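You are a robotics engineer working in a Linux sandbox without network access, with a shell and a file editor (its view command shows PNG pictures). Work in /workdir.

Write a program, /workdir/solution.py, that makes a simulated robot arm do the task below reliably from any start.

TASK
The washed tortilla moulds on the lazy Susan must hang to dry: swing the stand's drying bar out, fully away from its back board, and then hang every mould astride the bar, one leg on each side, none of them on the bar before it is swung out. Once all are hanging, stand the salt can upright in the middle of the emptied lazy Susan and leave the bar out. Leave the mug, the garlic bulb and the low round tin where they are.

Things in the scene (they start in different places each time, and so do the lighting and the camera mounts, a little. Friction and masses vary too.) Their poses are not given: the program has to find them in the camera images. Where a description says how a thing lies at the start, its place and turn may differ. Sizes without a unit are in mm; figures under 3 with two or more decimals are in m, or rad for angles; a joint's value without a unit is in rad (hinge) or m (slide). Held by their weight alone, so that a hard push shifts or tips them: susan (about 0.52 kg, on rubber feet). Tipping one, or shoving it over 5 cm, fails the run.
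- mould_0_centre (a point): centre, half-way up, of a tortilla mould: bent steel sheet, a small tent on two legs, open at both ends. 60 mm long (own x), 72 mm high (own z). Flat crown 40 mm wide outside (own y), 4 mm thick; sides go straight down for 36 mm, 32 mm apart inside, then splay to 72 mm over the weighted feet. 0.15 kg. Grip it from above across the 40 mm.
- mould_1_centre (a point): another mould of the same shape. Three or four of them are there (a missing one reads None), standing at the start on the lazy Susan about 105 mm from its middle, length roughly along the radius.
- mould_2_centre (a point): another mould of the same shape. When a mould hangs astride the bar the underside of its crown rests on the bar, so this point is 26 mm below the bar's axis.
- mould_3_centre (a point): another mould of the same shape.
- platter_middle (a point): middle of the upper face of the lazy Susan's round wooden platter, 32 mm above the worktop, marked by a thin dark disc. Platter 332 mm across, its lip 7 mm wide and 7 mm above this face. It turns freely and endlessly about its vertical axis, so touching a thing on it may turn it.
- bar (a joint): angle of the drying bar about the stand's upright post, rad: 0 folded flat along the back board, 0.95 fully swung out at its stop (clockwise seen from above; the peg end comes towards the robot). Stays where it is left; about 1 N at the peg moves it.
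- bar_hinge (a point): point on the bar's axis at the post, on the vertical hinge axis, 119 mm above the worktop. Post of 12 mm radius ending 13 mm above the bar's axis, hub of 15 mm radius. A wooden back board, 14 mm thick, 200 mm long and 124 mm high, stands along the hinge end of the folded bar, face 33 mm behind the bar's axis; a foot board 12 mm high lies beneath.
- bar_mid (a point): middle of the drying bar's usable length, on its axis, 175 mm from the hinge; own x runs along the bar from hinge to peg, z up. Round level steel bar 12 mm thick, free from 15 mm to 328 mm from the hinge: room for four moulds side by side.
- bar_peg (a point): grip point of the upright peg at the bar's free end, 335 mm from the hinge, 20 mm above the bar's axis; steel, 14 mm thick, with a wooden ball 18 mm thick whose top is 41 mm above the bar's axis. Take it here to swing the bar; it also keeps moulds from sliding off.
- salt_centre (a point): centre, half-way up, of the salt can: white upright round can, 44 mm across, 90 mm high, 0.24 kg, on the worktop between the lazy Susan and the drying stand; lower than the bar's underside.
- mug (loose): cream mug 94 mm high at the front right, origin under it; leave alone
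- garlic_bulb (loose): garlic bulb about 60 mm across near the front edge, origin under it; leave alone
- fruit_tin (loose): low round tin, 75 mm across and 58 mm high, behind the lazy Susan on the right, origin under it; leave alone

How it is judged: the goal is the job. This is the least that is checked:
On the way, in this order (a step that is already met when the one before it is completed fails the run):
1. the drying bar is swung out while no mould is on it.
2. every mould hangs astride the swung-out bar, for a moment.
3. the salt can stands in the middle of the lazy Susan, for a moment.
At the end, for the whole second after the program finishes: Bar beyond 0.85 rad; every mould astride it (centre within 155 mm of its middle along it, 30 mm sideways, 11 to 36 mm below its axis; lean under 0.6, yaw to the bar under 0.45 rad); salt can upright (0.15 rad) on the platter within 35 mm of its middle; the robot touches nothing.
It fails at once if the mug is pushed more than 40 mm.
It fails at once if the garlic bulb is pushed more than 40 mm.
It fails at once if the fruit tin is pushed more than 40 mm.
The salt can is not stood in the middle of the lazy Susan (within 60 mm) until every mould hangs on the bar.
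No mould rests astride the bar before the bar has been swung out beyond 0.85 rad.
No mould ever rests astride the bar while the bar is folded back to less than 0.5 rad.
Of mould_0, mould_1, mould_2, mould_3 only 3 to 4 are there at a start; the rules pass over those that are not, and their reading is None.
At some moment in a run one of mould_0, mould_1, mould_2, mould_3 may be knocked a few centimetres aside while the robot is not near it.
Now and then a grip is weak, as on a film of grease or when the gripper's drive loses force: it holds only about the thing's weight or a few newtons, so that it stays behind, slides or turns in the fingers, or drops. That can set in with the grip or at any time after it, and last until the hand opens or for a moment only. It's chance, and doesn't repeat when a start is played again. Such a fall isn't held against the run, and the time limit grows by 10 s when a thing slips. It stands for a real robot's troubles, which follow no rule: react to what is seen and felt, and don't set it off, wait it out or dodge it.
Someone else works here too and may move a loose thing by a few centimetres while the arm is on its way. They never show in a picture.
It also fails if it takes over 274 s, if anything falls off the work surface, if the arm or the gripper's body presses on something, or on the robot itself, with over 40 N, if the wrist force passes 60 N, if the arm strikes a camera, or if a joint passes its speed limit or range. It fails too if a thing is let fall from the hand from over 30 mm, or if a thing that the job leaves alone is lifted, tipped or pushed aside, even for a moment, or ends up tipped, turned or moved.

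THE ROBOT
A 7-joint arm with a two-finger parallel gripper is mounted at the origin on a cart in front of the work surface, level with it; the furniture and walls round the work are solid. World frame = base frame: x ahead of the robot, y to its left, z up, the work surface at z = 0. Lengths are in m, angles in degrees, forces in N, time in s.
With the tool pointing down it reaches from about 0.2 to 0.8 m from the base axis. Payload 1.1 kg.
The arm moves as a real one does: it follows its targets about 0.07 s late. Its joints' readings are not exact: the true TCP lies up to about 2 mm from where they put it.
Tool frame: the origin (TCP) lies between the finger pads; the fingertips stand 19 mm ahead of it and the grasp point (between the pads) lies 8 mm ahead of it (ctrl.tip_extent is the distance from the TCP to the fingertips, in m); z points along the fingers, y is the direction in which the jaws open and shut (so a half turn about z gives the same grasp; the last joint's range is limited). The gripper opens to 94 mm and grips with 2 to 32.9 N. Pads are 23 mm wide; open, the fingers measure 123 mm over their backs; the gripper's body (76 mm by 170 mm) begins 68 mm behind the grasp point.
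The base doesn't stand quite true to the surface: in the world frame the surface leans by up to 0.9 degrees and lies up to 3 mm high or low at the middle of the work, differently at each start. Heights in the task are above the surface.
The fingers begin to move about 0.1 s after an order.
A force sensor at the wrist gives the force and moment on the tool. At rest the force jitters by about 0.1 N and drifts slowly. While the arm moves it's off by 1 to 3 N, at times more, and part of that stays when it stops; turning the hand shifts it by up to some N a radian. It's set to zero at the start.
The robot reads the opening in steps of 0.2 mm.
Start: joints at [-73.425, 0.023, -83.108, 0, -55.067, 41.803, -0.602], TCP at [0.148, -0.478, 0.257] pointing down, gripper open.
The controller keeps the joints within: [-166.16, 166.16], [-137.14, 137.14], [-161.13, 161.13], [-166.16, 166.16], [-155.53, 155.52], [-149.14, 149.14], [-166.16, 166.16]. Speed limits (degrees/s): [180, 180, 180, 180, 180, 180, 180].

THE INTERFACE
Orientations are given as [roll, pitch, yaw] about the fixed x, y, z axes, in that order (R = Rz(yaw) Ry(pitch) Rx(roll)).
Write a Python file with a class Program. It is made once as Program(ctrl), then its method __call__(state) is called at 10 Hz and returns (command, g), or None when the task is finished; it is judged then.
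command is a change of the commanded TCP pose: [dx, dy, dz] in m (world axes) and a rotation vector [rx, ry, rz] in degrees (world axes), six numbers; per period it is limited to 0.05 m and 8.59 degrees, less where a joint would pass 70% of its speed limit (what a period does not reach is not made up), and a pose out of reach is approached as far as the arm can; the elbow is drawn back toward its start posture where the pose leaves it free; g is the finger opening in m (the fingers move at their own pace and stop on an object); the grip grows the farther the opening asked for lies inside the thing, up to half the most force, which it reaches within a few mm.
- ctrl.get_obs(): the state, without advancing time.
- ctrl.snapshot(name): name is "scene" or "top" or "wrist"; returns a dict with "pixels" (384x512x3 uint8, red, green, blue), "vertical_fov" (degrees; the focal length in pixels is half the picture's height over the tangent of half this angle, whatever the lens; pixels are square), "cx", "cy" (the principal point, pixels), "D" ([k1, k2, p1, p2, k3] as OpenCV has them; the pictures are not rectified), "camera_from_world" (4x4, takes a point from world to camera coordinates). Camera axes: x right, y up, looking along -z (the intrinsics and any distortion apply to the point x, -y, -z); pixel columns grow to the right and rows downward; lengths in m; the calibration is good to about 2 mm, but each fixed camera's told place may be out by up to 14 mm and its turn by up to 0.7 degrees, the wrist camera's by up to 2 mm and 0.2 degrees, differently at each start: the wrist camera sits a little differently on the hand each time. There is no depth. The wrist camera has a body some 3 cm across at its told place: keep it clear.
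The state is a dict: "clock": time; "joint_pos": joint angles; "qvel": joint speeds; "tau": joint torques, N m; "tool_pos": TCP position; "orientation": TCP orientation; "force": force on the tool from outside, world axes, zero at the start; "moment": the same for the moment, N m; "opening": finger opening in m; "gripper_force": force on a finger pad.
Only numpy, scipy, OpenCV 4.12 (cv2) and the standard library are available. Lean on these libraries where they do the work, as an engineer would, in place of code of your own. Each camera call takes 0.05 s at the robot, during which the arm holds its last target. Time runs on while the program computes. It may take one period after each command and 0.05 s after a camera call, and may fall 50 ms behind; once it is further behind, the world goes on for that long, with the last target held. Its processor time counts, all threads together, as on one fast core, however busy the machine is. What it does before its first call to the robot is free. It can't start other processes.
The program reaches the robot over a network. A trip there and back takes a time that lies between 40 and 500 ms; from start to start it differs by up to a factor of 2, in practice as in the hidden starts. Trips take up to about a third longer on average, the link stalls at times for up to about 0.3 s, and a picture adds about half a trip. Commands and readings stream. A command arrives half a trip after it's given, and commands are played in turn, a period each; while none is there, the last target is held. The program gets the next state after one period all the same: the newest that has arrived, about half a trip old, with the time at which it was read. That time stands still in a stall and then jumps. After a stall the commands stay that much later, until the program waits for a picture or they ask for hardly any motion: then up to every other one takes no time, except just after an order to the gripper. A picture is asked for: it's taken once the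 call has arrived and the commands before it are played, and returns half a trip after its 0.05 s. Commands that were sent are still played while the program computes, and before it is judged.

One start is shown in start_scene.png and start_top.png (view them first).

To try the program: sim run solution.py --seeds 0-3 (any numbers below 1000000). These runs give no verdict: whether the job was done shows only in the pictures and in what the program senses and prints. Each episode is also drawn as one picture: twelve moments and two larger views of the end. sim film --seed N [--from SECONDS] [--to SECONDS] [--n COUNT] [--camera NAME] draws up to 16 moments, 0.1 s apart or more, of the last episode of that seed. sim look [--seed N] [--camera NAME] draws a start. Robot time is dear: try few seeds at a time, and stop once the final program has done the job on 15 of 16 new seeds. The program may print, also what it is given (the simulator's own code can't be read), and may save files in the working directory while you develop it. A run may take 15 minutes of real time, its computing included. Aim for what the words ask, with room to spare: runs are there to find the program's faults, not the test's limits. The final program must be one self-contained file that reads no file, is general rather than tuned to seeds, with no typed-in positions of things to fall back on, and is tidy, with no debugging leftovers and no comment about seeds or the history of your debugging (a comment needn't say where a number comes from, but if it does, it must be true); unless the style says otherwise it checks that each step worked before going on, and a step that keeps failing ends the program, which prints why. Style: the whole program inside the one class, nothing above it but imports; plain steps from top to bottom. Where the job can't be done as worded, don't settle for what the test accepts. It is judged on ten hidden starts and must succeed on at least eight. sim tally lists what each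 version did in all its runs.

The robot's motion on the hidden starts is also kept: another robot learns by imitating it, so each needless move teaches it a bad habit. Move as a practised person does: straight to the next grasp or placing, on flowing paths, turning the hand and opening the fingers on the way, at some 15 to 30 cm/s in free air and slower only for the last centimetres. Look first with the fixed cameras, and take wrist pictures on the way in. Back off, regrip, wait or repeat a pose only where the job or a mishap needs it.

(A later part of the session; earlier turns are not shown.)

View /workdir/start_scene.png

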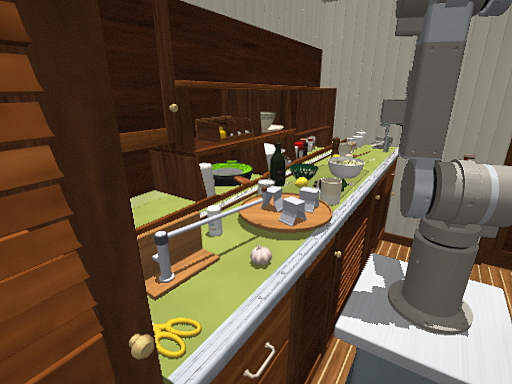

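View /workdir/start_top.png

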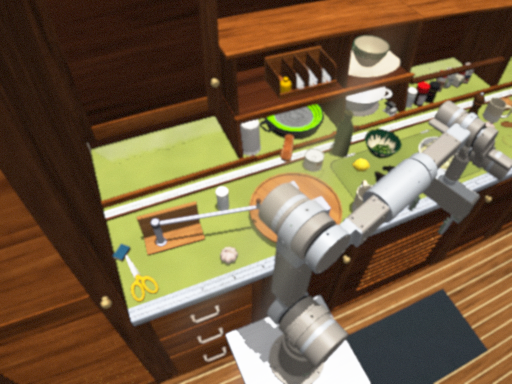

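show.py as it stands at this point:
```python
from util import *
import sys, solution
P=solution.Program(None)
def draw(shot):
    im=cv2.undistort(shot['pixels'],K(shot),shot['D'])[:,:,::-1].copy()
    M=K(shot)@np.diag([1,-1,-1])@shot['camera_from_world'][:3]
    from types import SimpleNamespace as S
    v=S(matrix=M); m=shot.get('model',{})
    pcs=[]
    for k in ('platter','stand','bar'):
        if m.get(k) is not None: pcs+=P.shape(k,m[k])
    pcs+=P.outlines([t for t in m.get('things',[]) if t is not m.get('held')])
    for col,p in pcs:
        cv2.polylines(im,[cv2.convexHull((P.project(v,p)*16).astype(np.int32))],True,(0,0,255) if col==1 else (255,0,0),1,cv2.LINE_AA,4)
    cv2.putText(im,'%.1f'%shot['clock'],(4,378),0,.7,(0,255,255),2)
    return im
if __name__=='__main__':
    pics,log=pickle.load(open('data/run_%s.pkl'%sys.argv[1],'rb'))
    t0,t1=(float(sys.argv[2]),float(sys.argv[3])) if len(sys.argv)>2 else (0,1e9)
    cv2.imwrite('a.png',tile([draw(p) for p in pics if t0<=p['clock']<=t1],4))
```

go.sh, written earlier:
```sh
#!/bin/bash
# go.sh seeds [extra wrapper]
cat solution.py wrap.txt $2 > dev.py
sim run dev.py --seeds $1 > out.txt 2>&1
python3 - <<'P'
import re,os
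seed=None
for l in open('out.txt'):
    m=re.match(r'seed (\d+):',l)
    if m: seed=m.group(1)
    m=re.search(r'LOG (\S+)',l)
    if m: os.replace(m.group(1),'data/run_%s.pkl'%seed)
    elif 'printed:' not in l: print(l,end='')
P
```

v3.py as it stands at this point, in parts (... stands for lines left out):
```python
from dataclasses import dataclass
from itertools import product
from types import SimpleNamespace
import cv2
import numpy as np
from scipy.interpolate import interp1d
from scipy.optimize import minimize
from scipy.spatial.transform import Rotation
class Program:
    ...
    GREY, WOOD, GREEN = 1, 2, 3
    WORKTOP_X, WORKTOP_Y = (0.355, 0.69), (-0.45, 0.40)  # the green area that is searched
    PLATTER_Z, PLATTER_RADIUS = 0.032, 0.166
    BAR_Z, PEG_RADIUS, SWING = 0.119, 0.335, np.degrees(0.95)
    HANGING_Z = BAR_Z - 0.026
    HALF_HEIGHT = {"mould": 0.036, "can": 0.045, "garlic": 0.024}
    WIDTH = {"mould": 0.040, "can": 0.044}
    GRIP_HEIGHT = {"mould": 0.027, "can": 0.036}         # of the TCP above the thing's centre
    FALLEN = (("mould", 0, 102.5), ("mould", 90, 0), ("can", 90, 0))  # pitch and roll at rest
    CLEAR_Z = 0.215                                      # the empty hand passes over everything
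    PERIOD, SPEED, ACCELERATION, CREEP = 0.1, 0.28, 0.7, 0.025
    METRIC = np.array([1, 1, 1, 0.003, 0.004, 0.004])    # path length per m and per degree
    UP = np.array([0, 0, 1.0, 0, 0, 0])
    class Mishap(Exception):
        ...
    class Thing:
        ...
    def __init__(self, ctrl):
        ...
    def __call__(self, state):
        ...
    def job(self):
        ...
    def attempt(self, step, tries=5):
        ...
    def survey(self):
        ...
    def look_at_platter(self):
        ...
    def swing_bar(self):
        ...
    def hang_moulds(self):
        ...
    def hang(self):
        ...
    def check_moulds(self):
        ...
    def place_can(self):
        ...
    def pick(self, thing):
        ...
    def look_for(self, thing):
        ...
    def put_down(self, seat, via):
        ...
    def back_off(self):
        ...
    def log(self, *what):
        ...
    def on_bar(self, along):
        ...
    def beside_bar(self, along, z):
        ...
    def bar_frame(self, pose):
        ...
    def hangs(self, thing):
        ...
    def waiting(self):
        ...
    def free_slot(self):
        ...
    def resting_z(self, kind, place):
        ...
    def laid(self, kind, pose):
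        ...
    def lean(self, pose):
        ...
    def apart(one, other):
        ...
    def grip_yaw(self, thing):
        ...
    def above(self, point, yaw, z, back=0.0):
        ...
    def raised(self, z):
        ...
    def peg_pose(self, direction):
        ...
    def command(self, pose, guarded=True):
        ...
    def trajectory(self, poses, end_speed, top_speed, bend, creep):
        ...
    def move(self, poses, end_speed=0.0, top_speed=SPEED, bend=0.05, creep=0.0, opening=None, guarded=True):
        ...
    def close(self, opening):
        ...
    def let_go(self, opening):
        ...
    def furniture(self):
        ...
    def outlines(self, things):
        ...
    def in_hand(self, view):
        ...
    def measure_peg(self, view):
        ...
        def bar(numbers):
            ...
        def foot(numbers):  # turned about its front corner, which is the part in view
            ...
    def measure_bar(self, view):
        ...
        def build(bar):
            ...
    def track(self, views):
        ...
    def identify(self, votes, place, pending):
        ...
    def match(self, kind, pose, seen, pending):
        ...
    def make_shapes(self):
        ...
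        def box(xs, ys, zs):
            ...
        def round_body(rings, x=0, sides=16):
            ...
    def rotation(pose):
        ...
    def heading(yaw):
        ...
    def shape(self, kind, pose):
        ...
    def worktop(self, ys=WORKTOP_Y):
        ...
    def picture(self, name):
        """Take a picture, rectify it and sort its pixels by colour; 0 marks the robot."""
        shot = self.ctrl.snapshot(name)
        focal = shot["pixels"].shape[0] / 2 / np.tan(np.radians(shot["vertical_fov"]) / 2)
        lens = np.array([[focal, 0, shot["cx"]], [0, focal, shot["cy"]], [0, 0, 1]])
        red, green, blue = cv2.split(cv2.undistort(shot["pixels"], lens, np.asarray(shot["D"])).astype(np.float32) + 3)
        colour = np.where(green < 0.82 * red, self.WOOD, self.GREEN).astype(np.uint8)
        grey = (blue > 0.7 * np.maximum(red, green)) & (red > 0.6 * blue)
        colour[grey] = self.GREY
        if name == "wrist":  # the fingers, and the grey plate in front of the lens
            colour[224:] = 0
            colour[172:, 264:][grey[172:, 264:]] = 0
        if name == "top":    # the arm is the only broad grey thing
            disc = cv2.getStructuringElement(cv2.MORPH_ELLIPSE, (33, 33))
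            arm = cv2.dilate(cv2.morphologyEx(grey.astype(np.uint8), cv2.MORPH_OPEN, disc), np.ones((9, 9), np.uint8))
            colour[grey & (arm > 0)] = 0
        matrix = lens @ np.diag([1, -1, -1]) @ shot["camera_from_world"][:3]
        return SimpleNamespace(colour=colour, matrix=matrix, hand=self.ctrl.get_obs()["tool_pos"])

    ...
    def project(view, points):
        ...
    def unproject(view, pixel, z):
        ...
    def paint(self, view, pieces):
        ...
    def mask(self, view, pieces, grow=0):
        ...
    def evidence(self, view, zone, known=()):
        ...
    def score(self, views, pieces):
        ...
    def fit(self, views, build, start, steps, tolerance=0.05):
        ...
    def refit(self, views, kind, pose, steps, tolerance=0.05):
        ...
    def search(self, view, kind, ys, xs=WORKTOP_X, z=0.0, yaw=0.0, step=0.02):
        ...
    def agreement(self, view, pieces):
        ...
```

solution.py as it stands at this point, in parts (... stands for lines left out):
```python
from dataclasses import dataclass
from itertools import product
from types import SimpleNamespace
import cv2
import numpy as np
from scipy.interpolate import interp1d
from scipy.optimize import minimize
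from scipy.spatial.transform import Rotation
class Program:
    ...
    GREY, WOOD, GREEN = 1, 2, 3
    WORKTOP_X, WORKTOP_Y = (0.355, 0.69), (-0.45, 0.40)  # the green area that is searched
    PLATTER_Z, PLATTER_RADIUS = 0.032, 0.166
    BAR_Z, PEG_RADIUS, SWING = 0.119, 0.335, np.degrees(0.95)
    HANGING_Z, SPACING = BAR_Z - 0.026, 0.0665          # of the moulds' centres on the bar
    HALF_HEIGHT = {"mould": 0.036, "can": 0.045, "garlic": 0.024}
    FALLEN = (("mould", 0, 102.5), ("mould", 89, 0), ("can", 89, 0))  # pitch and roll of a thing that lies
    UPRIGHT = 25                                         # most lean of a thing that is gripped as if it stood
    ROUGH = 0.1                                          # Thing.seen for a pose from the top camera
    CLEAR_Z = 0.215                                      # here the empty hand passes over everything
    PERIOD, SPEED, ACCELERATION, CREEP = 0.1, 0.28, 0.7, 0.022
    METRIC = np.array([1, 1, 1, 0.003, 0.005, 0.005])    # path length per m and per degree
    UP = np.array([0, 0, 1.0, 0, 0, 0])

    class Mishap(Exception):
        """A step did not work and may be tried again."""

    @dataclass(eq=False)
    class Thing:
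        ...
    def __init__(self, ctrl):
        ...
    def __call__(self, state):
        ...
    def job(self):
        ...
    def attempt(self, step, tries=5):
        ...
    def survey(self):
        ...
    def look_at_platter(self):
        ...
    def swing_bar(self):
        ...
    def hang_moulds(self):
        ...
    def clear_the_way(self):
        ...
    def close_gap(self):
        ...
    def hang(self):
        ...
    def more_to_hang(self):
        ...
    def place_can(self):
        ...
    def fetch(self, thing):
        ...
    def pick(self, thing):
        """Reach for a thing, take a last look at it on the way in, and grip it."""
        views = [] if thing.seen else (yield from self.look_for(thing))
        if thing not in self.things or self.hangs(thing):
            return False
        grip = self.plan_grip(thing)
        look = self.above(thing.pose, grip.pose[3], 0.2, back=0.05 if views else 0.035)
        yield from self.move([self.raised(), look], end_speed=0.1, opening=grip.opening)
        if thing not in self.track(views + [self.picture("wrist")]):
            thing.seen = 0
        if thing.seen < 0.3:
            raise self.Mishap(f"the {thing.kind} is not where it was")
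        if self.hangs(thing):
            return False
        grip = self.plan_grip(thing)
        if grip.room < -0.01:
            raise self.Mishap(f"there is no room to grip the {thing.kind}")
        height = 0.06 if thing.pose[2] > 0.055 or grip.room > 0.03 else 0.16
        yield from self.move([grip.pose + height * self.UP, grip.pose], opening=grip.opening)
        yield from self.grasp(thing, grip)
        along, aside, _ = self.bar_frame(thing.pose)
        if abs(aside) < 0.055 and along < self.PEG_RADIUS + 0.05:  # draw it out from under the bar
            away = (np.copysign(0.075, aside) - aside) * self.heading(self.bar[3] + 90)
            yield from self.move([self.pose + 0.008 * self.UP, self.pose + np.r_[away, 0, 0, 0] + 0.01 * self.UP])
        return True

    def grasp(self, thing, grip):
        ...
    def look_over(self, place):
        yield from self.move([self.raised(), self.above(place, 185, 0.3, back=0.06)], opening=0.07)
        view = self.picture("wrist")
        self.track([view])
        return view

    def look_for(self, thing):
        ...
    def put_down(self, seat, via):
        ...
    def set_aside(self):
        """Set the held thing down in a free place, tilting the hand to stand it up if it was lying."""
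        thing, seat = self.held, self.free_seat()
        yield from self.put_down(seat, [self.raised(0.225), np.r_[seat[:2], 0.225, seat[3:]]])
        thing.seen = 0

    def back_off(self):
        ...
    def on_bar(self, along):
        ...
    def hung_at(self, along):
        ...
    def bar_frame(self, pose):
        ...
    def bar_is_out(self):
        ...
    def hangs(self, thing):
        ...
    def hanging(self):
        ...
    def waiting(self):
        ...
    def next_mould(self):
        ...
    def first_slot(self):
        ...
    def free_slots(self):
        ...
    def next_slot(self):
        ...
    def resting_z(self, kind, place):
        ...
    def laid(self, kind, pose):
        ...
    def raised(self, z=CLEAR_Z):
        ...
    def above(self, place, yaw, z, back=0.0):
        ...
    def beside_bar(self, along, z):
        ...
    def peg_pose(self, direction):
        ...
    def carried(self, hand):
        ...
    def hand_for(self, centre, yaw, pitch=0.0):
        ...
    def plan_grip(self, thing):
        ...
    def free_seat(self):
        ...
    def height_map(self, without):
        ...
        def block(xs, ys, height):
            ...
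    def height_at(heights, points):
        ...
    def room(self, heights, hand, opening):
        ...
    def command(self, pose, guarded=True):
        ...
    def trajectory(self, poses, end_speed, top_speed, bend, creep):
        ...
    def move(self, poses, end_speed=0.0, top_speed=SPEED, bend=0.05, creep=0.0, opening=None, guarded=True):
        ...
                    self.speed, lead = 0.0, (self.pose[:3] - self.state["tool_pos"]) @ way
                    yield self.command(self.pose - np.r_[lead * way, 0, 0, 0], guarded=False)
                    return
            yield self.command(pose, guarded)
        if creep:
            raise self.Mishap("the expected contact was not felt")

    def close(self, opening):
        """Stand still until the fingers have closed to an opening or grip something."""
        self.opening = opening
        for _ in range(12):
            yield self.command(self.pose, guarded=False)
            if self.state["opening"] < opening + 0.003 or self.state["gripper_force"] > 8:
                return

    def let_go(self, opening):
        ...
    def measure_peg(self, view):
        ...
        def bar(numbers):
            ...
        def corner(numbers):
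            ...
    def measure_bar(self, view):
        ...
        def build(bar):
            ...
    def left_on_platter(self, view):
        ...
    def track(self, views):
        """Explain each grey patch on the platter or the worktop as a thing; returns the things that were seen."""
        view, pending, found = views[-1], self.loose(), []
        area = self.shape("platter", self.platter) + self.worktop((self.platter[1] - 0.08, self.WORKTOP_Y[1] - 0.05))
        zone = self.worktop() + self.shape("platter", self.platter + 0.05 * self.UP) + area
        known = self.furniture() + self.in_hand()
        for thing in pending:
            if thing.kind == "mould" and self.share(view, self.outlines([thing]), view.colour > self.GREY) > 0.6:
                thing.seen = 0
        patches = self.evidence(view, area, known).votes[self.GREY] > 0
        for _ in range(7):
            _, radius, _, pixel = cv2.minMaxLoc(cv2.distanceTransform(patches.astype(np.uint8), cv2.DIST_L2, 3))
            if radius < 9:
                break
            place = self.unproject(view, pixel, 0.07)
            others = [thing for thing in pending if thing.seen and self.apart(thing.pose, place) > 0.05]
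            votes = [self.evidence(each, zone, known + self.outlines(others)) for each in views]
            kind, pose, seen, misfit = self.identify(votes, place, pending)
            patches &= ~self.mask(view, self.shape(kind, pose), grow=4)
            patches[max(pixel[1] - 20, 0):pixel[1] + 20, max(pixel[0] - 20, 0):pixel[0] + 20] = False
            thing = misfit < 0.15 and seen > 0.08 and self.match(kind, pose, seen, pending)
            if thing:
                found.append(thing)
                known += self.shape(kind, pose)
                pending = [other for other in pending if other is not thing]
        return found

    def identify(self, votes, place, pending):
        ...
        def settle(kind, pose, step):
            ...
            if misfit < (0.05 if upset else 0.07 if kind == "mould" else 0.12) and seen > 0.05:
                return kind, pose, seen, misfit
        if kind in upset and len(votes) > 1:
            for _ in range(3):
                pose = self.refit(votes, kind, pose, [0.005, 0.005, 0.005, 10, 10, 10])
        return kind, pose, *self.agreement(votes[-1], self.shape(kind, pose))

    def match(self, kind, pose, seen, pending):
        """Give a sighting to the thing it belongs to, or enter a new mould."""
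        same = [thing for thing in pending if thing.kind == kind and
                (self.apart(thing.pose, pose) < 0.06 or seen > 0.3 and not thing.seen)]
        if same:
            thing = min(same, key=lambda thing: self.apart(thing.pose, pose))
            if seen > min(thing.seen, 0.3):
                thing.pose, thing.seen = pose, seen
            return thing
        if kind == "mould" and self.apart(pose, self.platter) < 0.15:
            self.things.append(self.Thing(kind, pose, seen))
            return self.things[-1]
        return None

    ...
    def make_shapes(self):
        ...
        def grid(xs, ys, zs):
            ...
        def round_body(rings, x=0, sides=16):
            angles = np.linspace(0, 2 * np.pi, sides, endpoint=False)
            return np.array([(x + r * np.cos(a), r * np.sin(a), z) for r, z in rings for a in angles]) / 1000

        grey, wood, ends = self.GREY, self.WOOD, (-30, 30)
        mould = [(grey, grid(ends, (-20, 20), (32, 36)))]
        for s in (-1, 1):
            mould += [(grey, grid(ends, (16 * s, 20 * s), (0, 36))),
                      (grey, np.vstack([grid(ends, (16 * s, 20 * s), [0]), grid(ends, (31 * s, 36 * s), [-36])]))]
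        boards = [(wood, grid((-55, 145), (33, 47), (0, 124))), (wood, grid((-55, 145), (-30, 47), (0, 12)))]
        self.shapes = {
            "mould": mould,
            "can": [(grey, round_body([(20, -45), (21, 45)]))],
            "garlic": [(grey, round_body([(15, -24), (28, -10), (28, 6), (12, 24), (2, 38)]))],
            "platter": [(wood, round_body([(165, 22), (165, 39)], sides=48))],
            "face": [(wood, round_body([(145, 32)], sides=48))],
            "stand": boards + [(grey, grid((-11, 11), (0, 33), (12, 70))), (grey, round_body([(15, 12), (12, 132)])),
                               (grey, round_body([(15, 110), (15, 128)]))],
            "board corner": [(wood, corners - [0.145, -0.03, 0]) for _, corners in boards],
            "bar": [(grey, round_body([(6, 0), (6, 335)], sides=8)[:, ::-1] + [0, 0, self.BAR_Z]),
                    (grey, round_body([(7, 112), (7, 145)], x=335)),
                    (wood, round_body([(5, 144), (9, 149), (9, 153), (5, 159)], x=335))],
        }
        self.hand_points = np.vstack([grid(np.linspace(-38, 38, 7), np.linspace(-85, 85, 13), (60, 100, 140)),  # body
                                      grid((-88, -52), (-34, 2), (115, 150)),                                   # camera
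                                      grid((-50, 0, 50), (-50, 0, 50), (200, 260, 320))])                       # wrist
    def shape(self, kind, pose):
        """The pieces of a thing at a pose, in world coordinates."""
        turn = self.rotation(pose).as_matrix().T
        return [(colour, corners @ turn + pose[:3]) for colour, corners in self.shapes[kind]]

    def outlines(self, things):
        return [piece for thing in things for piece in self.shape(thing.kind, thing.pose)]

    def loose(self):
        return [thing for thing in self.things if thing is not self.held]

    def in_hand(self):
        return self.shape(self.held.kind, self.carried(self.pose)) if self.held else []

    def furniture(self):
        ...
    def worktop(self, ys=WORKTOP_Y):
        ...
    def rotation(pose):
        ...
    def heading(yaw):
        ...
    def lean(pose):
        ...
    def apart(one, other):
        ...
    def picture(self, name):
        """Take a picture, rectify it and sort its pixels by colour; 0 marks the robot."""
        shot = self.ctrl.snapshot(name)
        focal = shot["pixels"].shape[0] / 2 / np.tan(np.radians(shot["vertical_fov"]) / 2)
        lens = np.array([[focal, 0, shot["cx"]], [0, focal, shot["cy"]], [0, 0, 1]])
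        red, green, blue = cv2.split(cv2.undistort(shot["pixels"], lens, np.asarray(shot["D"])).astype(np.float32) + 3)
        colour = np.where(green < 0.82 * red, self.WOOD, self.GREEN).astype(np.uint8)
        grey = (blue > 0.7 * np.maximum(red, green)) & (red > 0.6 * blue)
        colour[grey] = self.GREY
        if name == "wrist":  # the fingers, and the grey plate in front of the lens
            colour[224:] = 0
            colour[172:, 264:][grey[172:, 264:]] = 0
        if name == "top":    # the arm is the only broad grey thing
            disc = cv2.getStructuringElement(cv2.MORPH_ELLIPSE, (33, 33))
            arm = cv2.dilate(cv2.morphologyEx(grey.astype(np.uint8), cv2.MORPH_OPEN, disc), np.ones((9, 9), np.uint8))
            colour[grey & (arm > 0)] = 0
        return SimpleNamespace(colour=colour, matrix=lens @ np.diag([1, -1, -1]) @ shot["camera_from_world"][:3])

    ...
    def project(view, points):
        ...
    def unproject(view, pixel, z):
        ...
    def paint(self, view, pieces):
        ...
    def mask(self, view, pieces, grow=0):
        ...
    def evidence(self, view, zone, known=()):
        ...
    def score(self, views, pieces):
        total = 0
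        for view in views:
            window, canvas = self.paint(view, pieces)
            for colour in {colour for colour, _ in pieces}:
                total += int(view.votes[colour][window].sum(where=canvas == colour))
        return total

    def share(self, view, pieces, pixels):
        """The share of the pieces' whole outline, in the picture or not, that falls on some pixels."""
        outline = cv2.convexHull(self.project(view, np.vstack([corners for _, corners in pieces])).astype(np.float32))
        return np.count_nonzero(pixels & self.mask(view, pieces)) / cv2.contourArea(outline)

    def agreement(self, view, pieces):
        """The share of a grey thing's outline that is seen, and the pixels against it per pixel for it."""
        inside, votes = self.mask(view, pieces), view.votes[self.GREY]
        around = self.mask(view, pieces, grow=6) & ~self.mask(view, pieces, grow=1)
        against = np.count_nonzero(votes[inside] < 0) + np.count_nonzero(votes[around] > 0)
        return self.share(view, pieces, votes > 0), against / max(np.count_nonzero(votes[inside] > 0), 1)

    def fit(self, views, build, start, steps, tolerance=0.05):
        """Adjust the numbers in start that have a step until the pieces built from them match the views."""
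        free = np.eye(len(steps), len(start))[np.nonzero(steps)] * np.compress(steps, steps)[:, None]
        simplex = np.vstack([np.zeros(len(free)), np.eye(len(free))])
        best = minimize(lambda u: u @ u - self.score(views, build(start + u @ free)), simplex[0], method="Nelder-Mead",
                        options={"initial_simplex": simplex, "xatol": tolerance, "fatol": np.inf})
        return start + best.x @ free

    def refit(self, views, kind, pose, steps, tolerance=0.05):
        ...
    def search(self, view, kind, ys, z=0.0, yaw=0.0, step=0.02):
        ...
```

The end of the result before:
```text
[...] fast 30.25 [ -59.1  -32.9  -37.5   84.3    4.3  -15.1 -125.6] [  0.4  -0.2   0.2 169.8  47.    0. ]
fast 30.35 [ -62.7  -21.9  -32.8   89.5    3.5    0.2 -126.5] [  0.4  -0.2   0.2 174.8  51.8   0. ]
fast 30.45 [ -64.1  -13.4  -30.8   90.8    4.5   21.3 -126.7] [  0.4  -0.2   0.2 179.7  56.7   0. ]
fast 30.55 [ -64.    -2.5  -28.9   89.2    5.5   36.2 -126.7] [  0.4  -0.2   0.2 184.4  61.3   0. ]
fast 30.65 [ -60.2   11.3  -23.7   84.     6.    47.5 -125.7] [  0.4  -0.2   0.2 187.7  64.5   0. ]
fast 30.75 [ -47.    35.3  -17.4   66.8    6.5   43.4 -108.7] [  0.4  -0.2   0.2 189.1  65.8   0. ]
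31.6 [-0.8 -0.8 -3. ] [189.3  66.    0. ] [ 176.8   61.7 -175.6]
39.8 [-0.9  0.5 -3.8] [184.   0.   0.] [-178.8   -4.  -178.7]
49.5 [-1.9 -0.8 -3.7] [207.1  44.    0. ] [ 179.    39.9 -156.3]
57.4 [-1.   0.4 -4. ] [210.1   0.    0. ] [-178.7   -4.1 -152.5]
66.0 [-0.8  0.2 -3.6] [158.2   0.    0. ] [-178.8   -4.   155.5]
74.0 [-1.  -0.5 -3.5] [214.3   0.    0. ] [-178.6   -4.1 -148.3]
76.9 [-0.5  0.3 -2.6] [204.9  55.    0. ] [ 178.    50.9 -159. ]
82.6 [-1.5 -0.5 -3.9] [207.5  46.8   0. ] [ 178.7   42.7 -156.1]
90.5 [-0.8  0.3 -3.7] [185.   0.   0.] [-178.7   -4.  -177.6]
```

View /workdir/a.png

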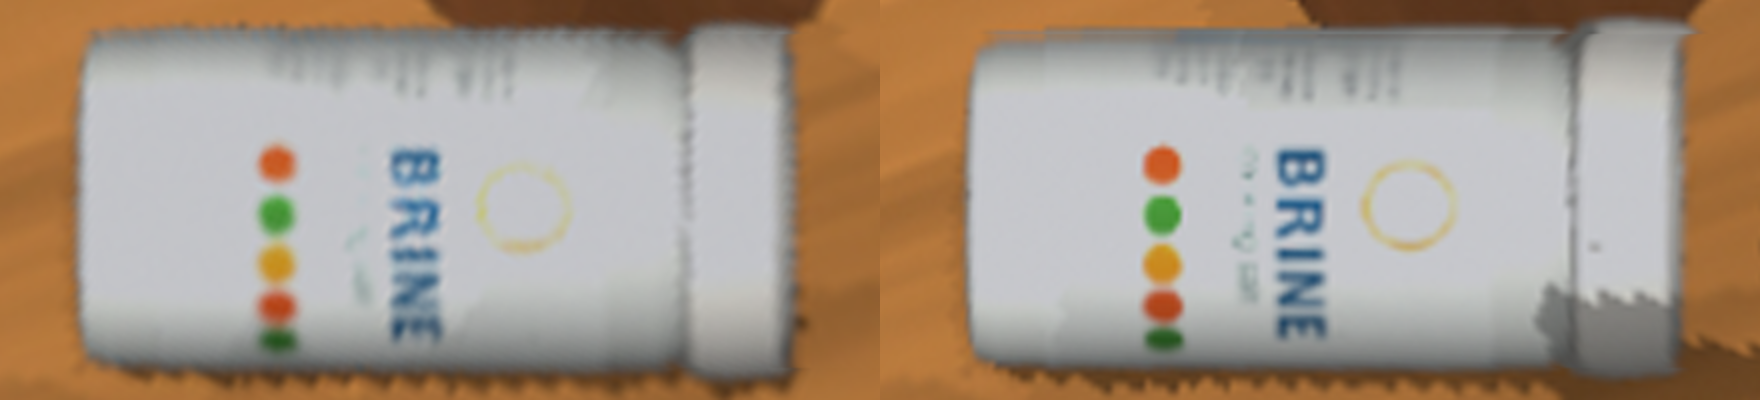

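```bash
cd /workdir; python3 - <<'E'
s=open('solution.py').read()
def between(a,b,new):
    global s
    i=s.index(a); j=s.index(b,i); s=s[:i]+new+s[j:]
def rep(a,b):
    global s
    assert a in s,a
    s=s.replace(a,b)
between('''        height = 0.06 if thing.pose[2]''','''            away =''','''        along, aside, _ = self.bar_frame(thing.pose)
        over = np.r_[grip.pose[:2], 0.19 if grip.lean or abs(aside) < 0.11 else 0.155, grip.pose[3:]]
        yield from self.move([over, grip.pose], opening=grip.opening)
        yield from self.grasp(thing, grip)
        if abs(aside) < 0.055 and along < self.PEG_RADIUS + 0.05:  # draw it out from under the bar
''')
rep('''back=0.06)], opening=0.07)
''','''back=0.06)], opening=0.07)
        yield from self.settle()
''')
rep('''[self.raised(0.225), np.r_[seat[:2], 0.225, seat[3:]]])''','''[self.raised(0.225), np.r_[seat[:2], 0.225, seat[3:]]])''')
rep("METRIC = np.array([1, 1, 1, 0.003, 0.005, 0.005])","METRIC = np.array([1, 1, 1, 0.003, 0.006, 0.006])")
rep('''    def close(self, opening):''','''    def settle(self):
        """Come to rest and take over the pose that was reached: a fast tilt may have been cut short."""
        for period in range(12):
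            yield self.command(self.pose)
            if period > 1 and np.abs(self.state["qvel"]).max() < 1:
                roll, pitch, yaw = self.state["orientation"]
                self.pose = np.r_[self.state["tool_pos"], yaw % 360, pitch, roll % 360 - 180]
                return

    def close(self, opening):''')
rep('''        patches = self.evidence(view, area, known).votes[self.GREY] > 0
        for _ in range(7):
            _, radius, _, pixel = cv2.minMaxLoc(cv2.distanceTransform(patches.astype(np.uint8), cv2.DIST_L2, 3))
''','''        patches = (self.evidence(view, area, known).votes[self.GREY] > 0).astype(np.uint8)
        if any(not thing.seen or self.lean(thing.pose) > self.UPRIGHT for thing in pending):
            for outline in cv2.findContours(patches, cv2.RETR_EXTERNAL, cv2.CHAIN_APPROX_SIMPLE)[0]:
                hull = cv2.convexHull(outline)
                if 200 < cv2.contourArea(outline) < 0.6 * cv2.contourArea(hull):  # a mould on its end is a thin U
                    cv2.fillConvexPoly(patches, hull, 1)
        for _ in range(7):
            _, radius, _, pixel = cv2.minMaxLoc(cv2.distanceTransform(patches, cv2.DIST_L2, 3))
''')
rep('''            patches &= ~self.mask(view, self.shape(kind, pose), grow=4)
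            patches[max(pixel[1] - 20, 0):pixel[1] + 20, max(pixel[0] - 20, 0):pixel[0] + 20] = False
''','''            if kind == "can" and self.lean(pose) > 60:
                pose = max(pose, pose + [0, 0, 0, 180, 0, 0], key=lambda pose: self.groove(view, pose))
            patches[self.mask(view, self.hull(self.shape(kind, pose)), grow=4)] = 0
            cv2.circle(patches, pixel, 22, 0, cv2.FILLED)
''')
rep('''    def match(self, kind''','''    def groove(self, view, pose):
        """How clearly a lying can shows the dark line under its lid at the end that the pose takes for the top."""
        axis = self.rotation(pose).apply([0, 0, 1])
        points = [pose[:3] + [0, 0, 0.02] + along * axis + across * np.cross(axis, [0, 0, 1])
                  for along, across in product(np.linspace(0.024, 0.040, 17), np.linspace(-0.012, 0.012, 9))]
        pixels = self.project(view, np.array(points)).reshape(17, 9, 2).astype(np.float32)
        profile = np.median(cv2.remap(view.brightness, pixels, None, cv2.INTER_LINEAR), axis=1) + 1
        return np.max(np.minimum(profile[:-6], profile[6:]) / profile[3:-3])

    def match(self, kind''')
rep('''        return SimpleNamespace(colour=colour, matrix=lens @ np.diag([1, -1, -1]) @ shot["camera_from_world"][:3])''','''        matrix = lens @ np.diag([1, -1, -1]) @ shot["camera_from_world"][:3]
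        return SimpleNamespace(colour=colour, brightness=green, matrix=matrix)''')
between("    def share(self","    def fit(self",'''    def area(self, view, pieces):
        """How many pixels the pieces would cover in a picture without borders."""
        wide = np.array([[1, 0, 500], [0, 1, 500], [0, 0, 1]]) @ view.matrix
        _, canvas = self.paint(SimpleNamespace(colour=np.empty((1400, 1500), np.uint8), matrix=wide), pieces)
        return max(np.count_nonzero(canvas), 1)

    def agreement(self, view, pieces):
        """The share of a grey thing's outline that is seen, and how much speaks against it per pixel of its bulk."""
        inside, votes, area = self.mask(view, pieces), view.votes[self.GREY], self.area(view, pieces)
        around = self.mask(view, pieces, grow=6) & ~self.mask(view, pieces, grow=1)
        seen = max(np.count_nonzero(votes[inside] > 0), 1) / area
        against = np.count_nonzero(votes[inside] < 0) + np.count_nonzero(votes[around] > 0)
        return seen, against / (seen * self.area(view, self.hull(pieces)))

''')
rep('''            if thing.kind == "mould" and self.share(view, self.outlines([thing]), view.colour > self.GREY) > 0.6:
                thing.seen = 0
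''','''            pieces = self.outlines([thing])
            bare = np.count_nonzero(view.colour[self.mask(view, pieces)] > self.GREY)
            if thing.kind == "mould" and bare > 0.6 * self.area(view, pieces):
                thing.seen = 0
''')
rep('''    def loose(self):''','''    def hull(self, pieces):
        return [(self.GREY, np.vstack([corners for _, corners in pieces]))]

    def loose(self):''')
open('solution.py','w').write(s)
t=open('topple.txt').read()
t=t.replace("s.lay(0, 62)","s.lay(0, 80)").replace("tilt[2] += .03 if pitch else .05","tilt[2] += .03 if pitch else .045").replace("s.lay(55, 0)","s.lay(-55, 0)")
t=t.replace("np.r_[tilt[:2], .23, tilt[3:]], tilt])","np.r_[tilt[:2], .23, tilt[3:]], tilt], top_speed=.18)").replace("uniform(150, 220)","uniform(165, 195)")
t=t.replace("[-.02, 0.02]; seat[2] = .075","[.0, -0.0]; seat[2] = .06").replace("if s._k == 3: yield from s.lay(66, 0)","if s._k == 3: yield from s.lay(-66, 0)")
open('topple.txt','w').write(t)
E
./go.sh 0 topple.txt; python3 show.py 0 9 200
```

View /workdir/a.png

```text
seed 0: stopped at 15.10 s: the arm or the gripper's body pressed on something with over 40 N (arm wrist2 on bar_c0) (15.1 s, 0.3 s of it while the program computed)
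  peaks (forces smoothed over 0.04 s; joint_speed as a share of its limit): {'wrist_N': 8.8, 'joint_speed': 0.5}
    7.6 swung 0.9034
    10.6 seat [  0.41    -0.1555   0.0966 180.       0.       0.    ]
    10.6 LAY [  0.4895  -0.0221   0.105  169.8326   0.      80.    ]
seed 0 drawn, picture: /workdir/pics/film_28_0.png
1 run
```

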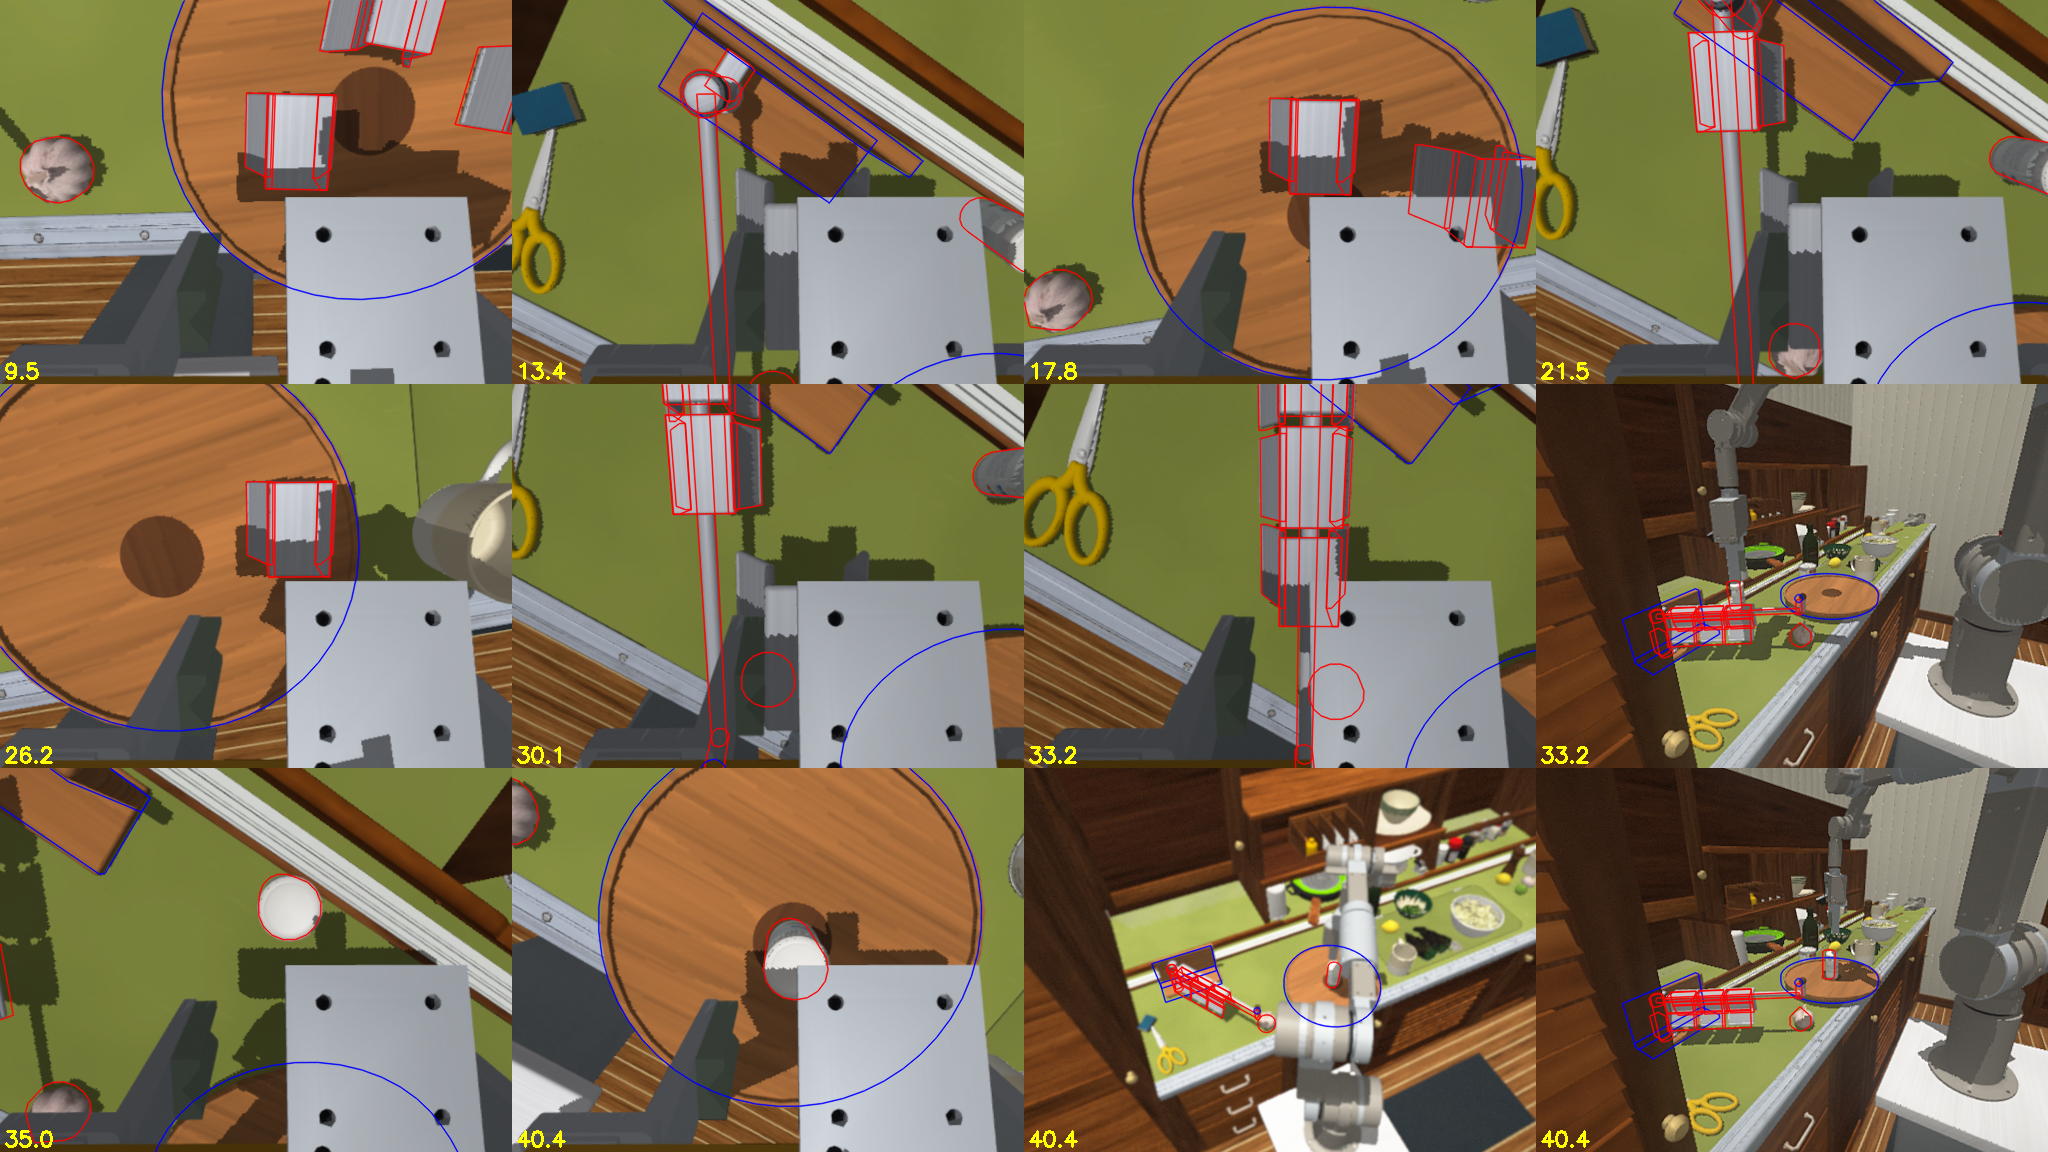

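```bash
cd /workdir; sed -i 's/s.lay(0, 80)/s.lay(0, 76)/; s/else .045/else .115/' topple.txt; rm data/run_0.pkl; ./go.sh 0 topple.txt; python3 show.py 0 9 200
```

View /workdir/a.png

```text
seed 0: stopped at 62.87 s: the arm or the gripper's body pressed on something with over 40 N (arm wrist1 on wall_locker_c5) (62.87 s, 1.74 s of it while the program computed)
  peaks (forces smoothed over 0.04 s; joint_speed as a share of its limit): {'wrist_N': 23.96, 'joint_speed': 0.5}; upsets: ['mould_1 knocked at 42.9 s']
    7.8 swung 1.1305
    10.8 seat [  0.41    -0.1555   0.0963 180.       0.       0.    ]
    10.8 LAY [  0.489   -0.0222   0.175  187.9469   0.      76.    ]
    15.0 s, hang_moulds: the hand ran into something
    18.2      mould [ 0.563  -0.0143  0.0319 49.329  89.      0.    ] 0.6876 0.024
    18.2 plan [  0.5774   0.0024   0.0443 229.329   -0.       0.    ] -89.0 0.0133
    19.7      mould [ 0.5634 -0.0151  0.0319 49.5581 89.      0.    ] 0.9538 0.0158
    19.7 plan [  0.5777   0.0016   0.0443 229.5581  -0.       0.    ] -89.0 0.0133
    21.7 seat [ 0.57   -0.0175  0.0443 90.     -0.      0.    ]
    25.8 seated -0.0008
    28.5      mould [  0.5655  -0.0002   0.0319 278.917   89.       0.    ] 0.9218 0.0307
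    28.5 plan [  0.569   -0.022    0.0443 278.917    0.       0.    ] 89.0 0.0133
    30.1      mould [  0.568   -0.0009   0.0319 279.4605  89.       0.    ] 0.8547 0.0293
    30.1 plan [  0.5716  -0.0226   0.0443 279.4605   0.       0.    ] 89.0 0.0133
    32.0 seat [  0.57    -0.0375   0.0443 270.       0.       0.    ]
    34.9 seated -0.0005
    37.5      mould [  0.5679  -0.0145   0.0319 270.0264  89.       0.    ] 0.9234 0.0276
    37.5 plan [  0.5679  -0.0421   0.042  270.0264  44.5      0.    ] 89.0 0.0182
    39.1      mould [  0.5701  -0.0157   0.0319 269.8081  89.       0.    ] 0.8511 0.0304
    39.1 plan [  0.57    -0.0433   0.042  269.8081  44.5      0.    ] 89.0 0.0182
    41.8 seat [  0.57    -0.0259   0.0651 270.     -44.5      0.    ]
    45.9 seated 0.006
    53.0 s, hang_moulds: the mould slipped
    59.5 seat [  0.57    -0.0355   0.0643 270.       0.       0.    ]
    59.5 LAY [  0.57    -0.0355   0.0943 189.4542 -66.       0.    ]
seed 0 drawn, picture: /workdir/pics/film_29_0.png
1 run
Traceback (most recent call last):
  File "/workdir/show.py", line 18, in <module>
    pics,log=pickle.load(open('data/run_%s.pkl'%sys.argv[1],'rb'))
                         ~~~~^^^^^^^^^^^^^^^^^^^^^^^^^^^^^^^^^^^^
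FileNotFoundError: [Errno 2] No such file or directory: 'data/run_0.pkl'
```

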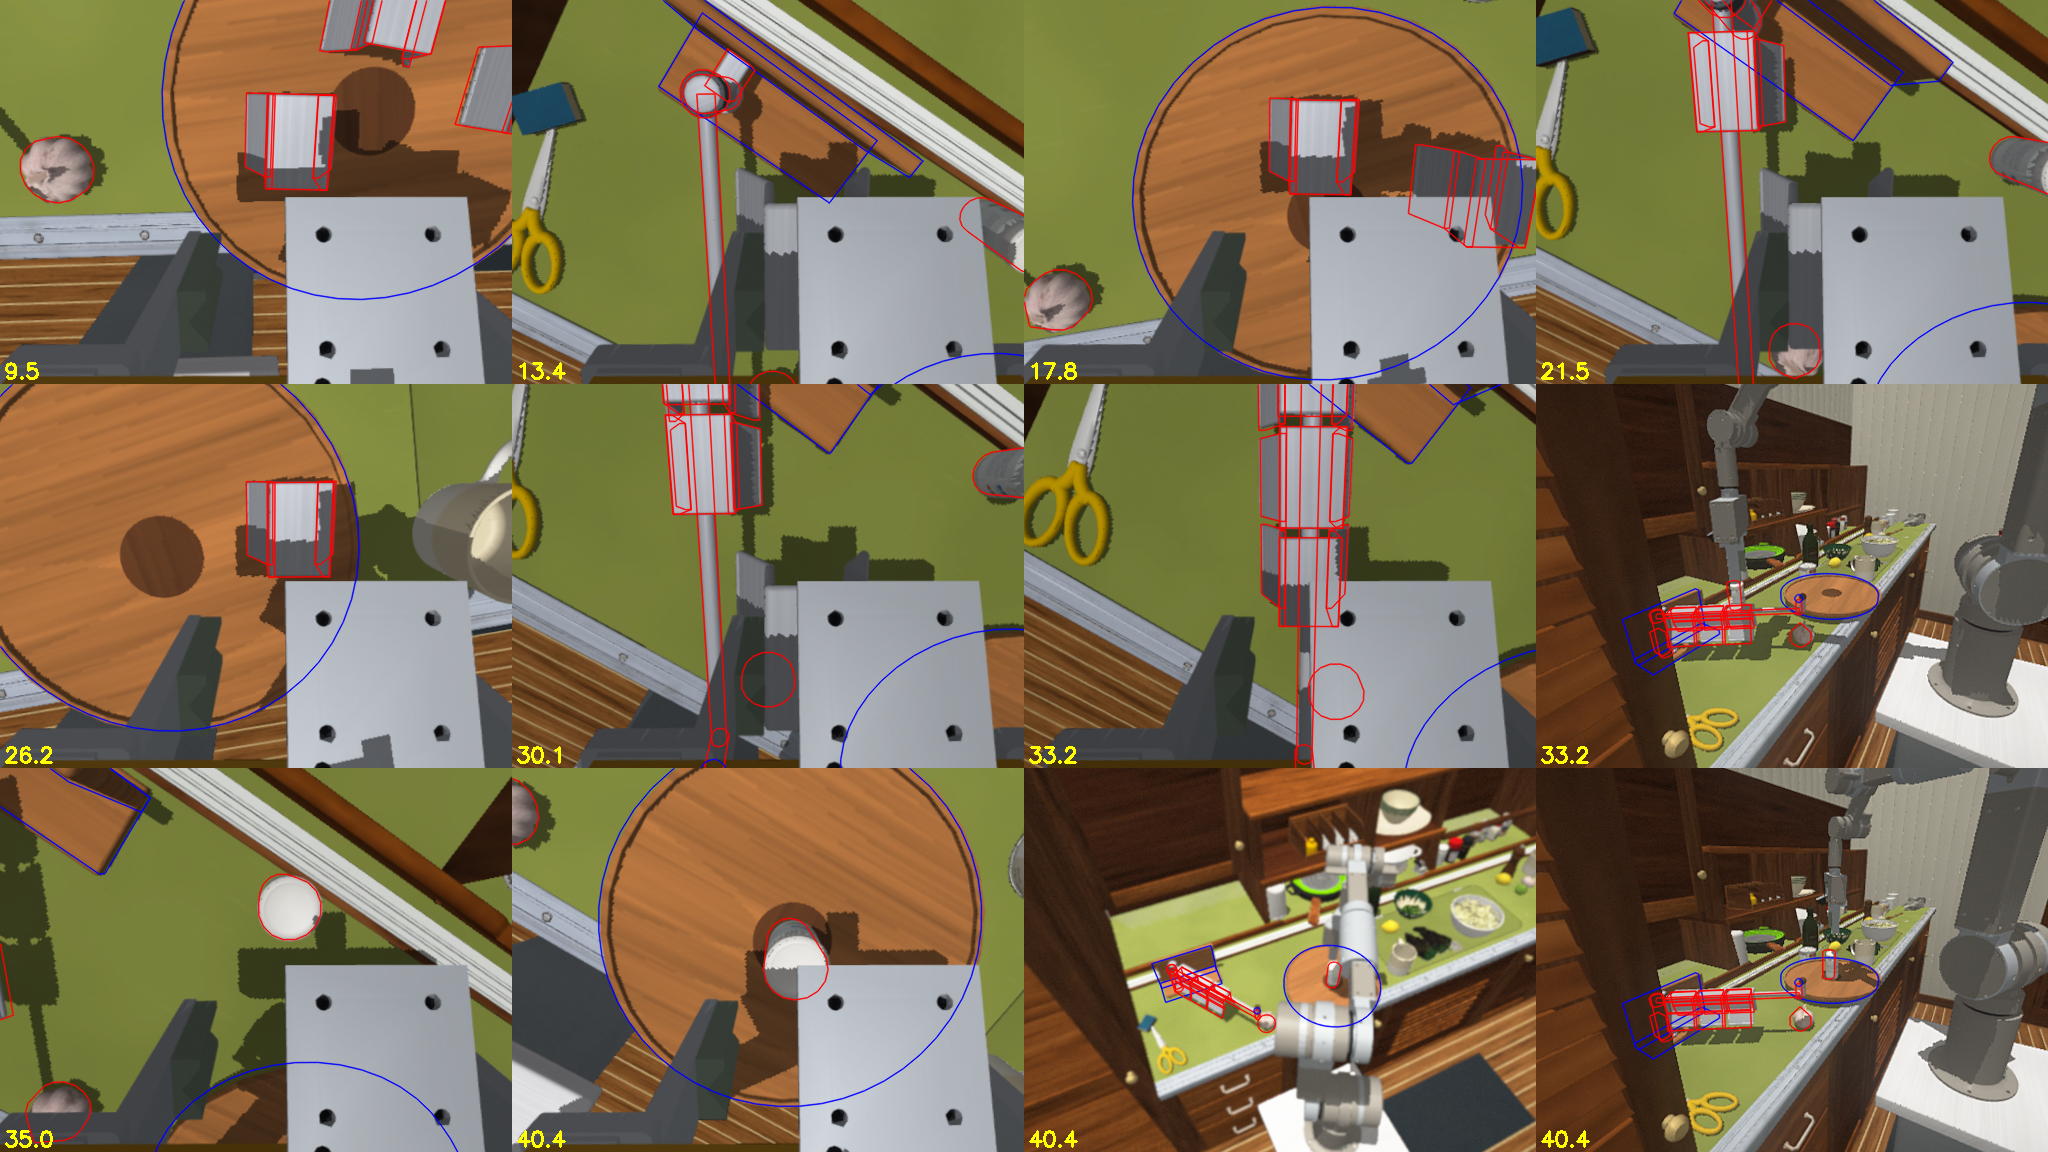

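```bash
cd /workdir; sed -i 's/grid((-50, 0, 50), (-50, 0, 50), (200, 260, 320))\])                       # wrist/grid((-50, 0, 50), (-50, 0, 50), (200, 260, 320, 380))])                  # wrist/' solution.py
cat > topple.txt <<'E'
_P2 = Program
class Program(_P2):
    """Test rig: lays the first mould on its side and the can flat."""
    _done = ()
    def plan_grip(s, t):
        g = super().plan_grip(t)
        if g.lean: s.log('plan', g.pose, g.lean, g.room)
        if t.kind not in s._done:
            h = s.height_map(t); opts = []
            for yaw in (range(90, 271, 30) if t.kind == 'can' else [y for y in g.pose[3] + np.array([-90, 90]) if 60 < y < 285]):
                for p in (-46, 46):
                    pose = np.r_[t.pose[:3] + [0, 0, .026], yaw, p, 0]; pose[:3] += s.rotation(pose).apply([0, 0, .008])
                    w = .044 if t.kind == 'can' else .06
                    opts.append(SimpleNamespace(pose=pose, width=w, opening=w + .026, lean=2 * p, room=s.room(h, pose, w + .026)))
            b = max(opts, key=lambda g: g.room)
            if b.room > .004: return b
        return g
    def fetch(s, t):
        r = yield from super().fetch(t)
        if s.held and s.grip.lean and t.kind not in s._done:
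            s._done += (t.kind,); s.log('LAY', s.grip.pose)
            yield from s.set_aside()
            raise s.Mishap('rig')
        return r
    def free_seat(s):
        r = super().free_seat(); s.log('seat', r); return r
E
cat > gap.txt <<'E'
_P2 = Program
class Program(_P2):
    """Test rig: hangs the first mould too far out, stands the can by the bar, folds the bar back a little."""
    _n = 0
    def next_slot(s):
        return super().next_slot() + (0.058 if s._n == 1 else 0)
    def hang(s):
        s._n += 1
        yield from super().hang()
        if s._n == 1:
            s._n = 1.5
        if s._n == 2.5:
            s._n = 3
            yield from s.fetch(s.can)
            c = s.on_bar(.245) + .052 * s.heading(s.bar[3] + 90); c[2] = s.resting_z('can', c)
            seat = s.hand_for(c, s.bar[3] - 90); s.log('RIG can', seat)
            yield from s.put_down(seat, [s.raised(.19), np.r_[seat[:2], .19, seat[3:]]])
        if s._n == 5:
            s._n = 6; g = s.peg_pose(s.bar[3]); s.log('RIG fold')
            yield from s.move([s.raised(), g + .06 * s.UP, g], opening=.05)
            yield from s.close(.02)
            yield from s.move([s.peg_pose(s.bar[3] + a) for a in (2, 4, 6)], top_speed=.05)
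            yield from s.let_go(.05)
            yield from s.move([s.raised(), s.beside_bar(.25, .225)])
    def close_gap(s):
        s.log('close gap'); yield from super().close_gap()
    def set_aside(s):
        s.log('set aside', s.held.kind); yield from super().set_aside()
E
./go.sh 1 topple.txt; python3 show.py 1 9 200; cp a.png b.png; ./go.sh 2 gap.txt; python3 show.py 2 9 200
```

```text
seed 1: ran (53.06 s, 0.42 s of it while the program computed)
  peaks (forces smoothed over 0.04 s; joint_speed as a share of its limit): {'wrist_N': 11.92, 'joint_speed': 0.65}; upsets: ['mould_1 knocked at 35.9 s']
    2.2      garlic [0.3952 0.0005 0.024  0.     0.     0.    ] 0.1927 0.1361
    7.9 swung -0.3629
    9.5      garlic [ 0.3965 -0.0037  0.024   0.      0.      0.    ] 0.8537 0.1714
    11.9 LAY [  0.4605  -0.1501   0.0999 224.4036 -46.       0.    ]
    11.9 seat [  0.4541  -0.1321   0.0717 120.      46.       0.    ]
    17.0 s, hang_moulds: the expected contact was not felt
    18.2 seat [  0.4341  -0.1121   0.0717 120.      46.       0.    ]
    20.8 s, hang_moulds: the expected contact was not felt
    22.0 seat [  0.4341  -0.0921   0.0717 120.      46.       0.    ]
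    24.6 s, hang_moulds: the expected contact was not felt
    25.8 seat [  0.4341  -0.0921   0.0717 120.      46.       0.    ]
    28.3 s, hang_moulds: the expected contact was not felt
    29.5 seat [  0.4341  -0.0921   0.0717 120.      46.       0.    ]
    32.0 s, hang_moulds: the expected contact was not felt
    33.2 seat [  0.4341  -0.0921   0.0717 120.      46.       0.    ]
    35.7 s, hang_moulds: the expected contact was not felt
    36.9 seat [  0.4341  -0.0921   0.0717 120.      46.       0.    ]
    39.4 s, hang_moulds: the expected contact was not felt
    40.6 seat [  0.4341  -0.0921   0.0717 120.      46.       0.    ]
    43.1 s, hang_moulds: the expected contact was not felt
    44.3 seat [  0.4341  -0.0921   0.0717 120.      46.       0.    ]
    46.8 s, hang_moulds: the expected contact was not felt
    48.0 seat [  0.4341  -0.0921   0.0717 120.      46.       0.    ]
    50.5 s, hang_moulds: the expected contact was not felt
    Stopped: 10 tries failed, the last in hang_moulds: the expected contact was not felt
seed 1 drawn, picture: /workdir/pics/film_30_1.png
1 run
seed 2: ran (72.67 s, 0.9 s of it while the program computed)
  peaks (forces smoothed over 0.04 s; joint_speed as a share of its limit): {'wrist_N': 18.25, 'joint_speed': 0.54}; upsets: ['salt was moved 19 mm at 5.9 s', 'mould_3 knocked at 47.8 s']
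    8.2 swung -0.3556
    15.9 seated 0.0056
    15.9 close gap
    19.4 seated 0.0013
    28.0 seated 0.001
    31.2 RIG can [  0.477    0.1223   0.0772 128.0473   0.       0.    ]
    34.4 seated 0.0015
    43.5 seated 0.0006
    46.7 set aside can
    49.4 seated 0.0002
    58.4 seated -0.0002
    58.4 RIG fold
    62.7      mould [  0.4965   0.1742   0.0957 133.7      0.     -56.2018] 0.5954 0.1254
    63.6 s, hang_moulds: there is no room to grip the mould
    64.4 s, hang_moulds: there is no room to grip the mould
    65.2 s, hang_moulds: there is no room to grip the mould
    65.9 s, hang_moulds: there is no room to grip the mould
    66.7 s, hang_moulds: there is no room to grip the mould
    67.5 s, hang_moulds: there is no room to grip the mould
    68.2 s, hang_moulds: there is no room to grip the mould
    69.0 s, hang_moulds: there is no room to grip the mould
    69.8 s, hang_moulds: there is no room to grip the mould
    70.7 s, hang_moulds: there is no room to grip the mould
    Stopped: 10 tries failed, the last in hang_moulds: there is no room to grip the mould
seed 2 drawn, picture: /workdir/pics/film_31_2.png
1 run
```

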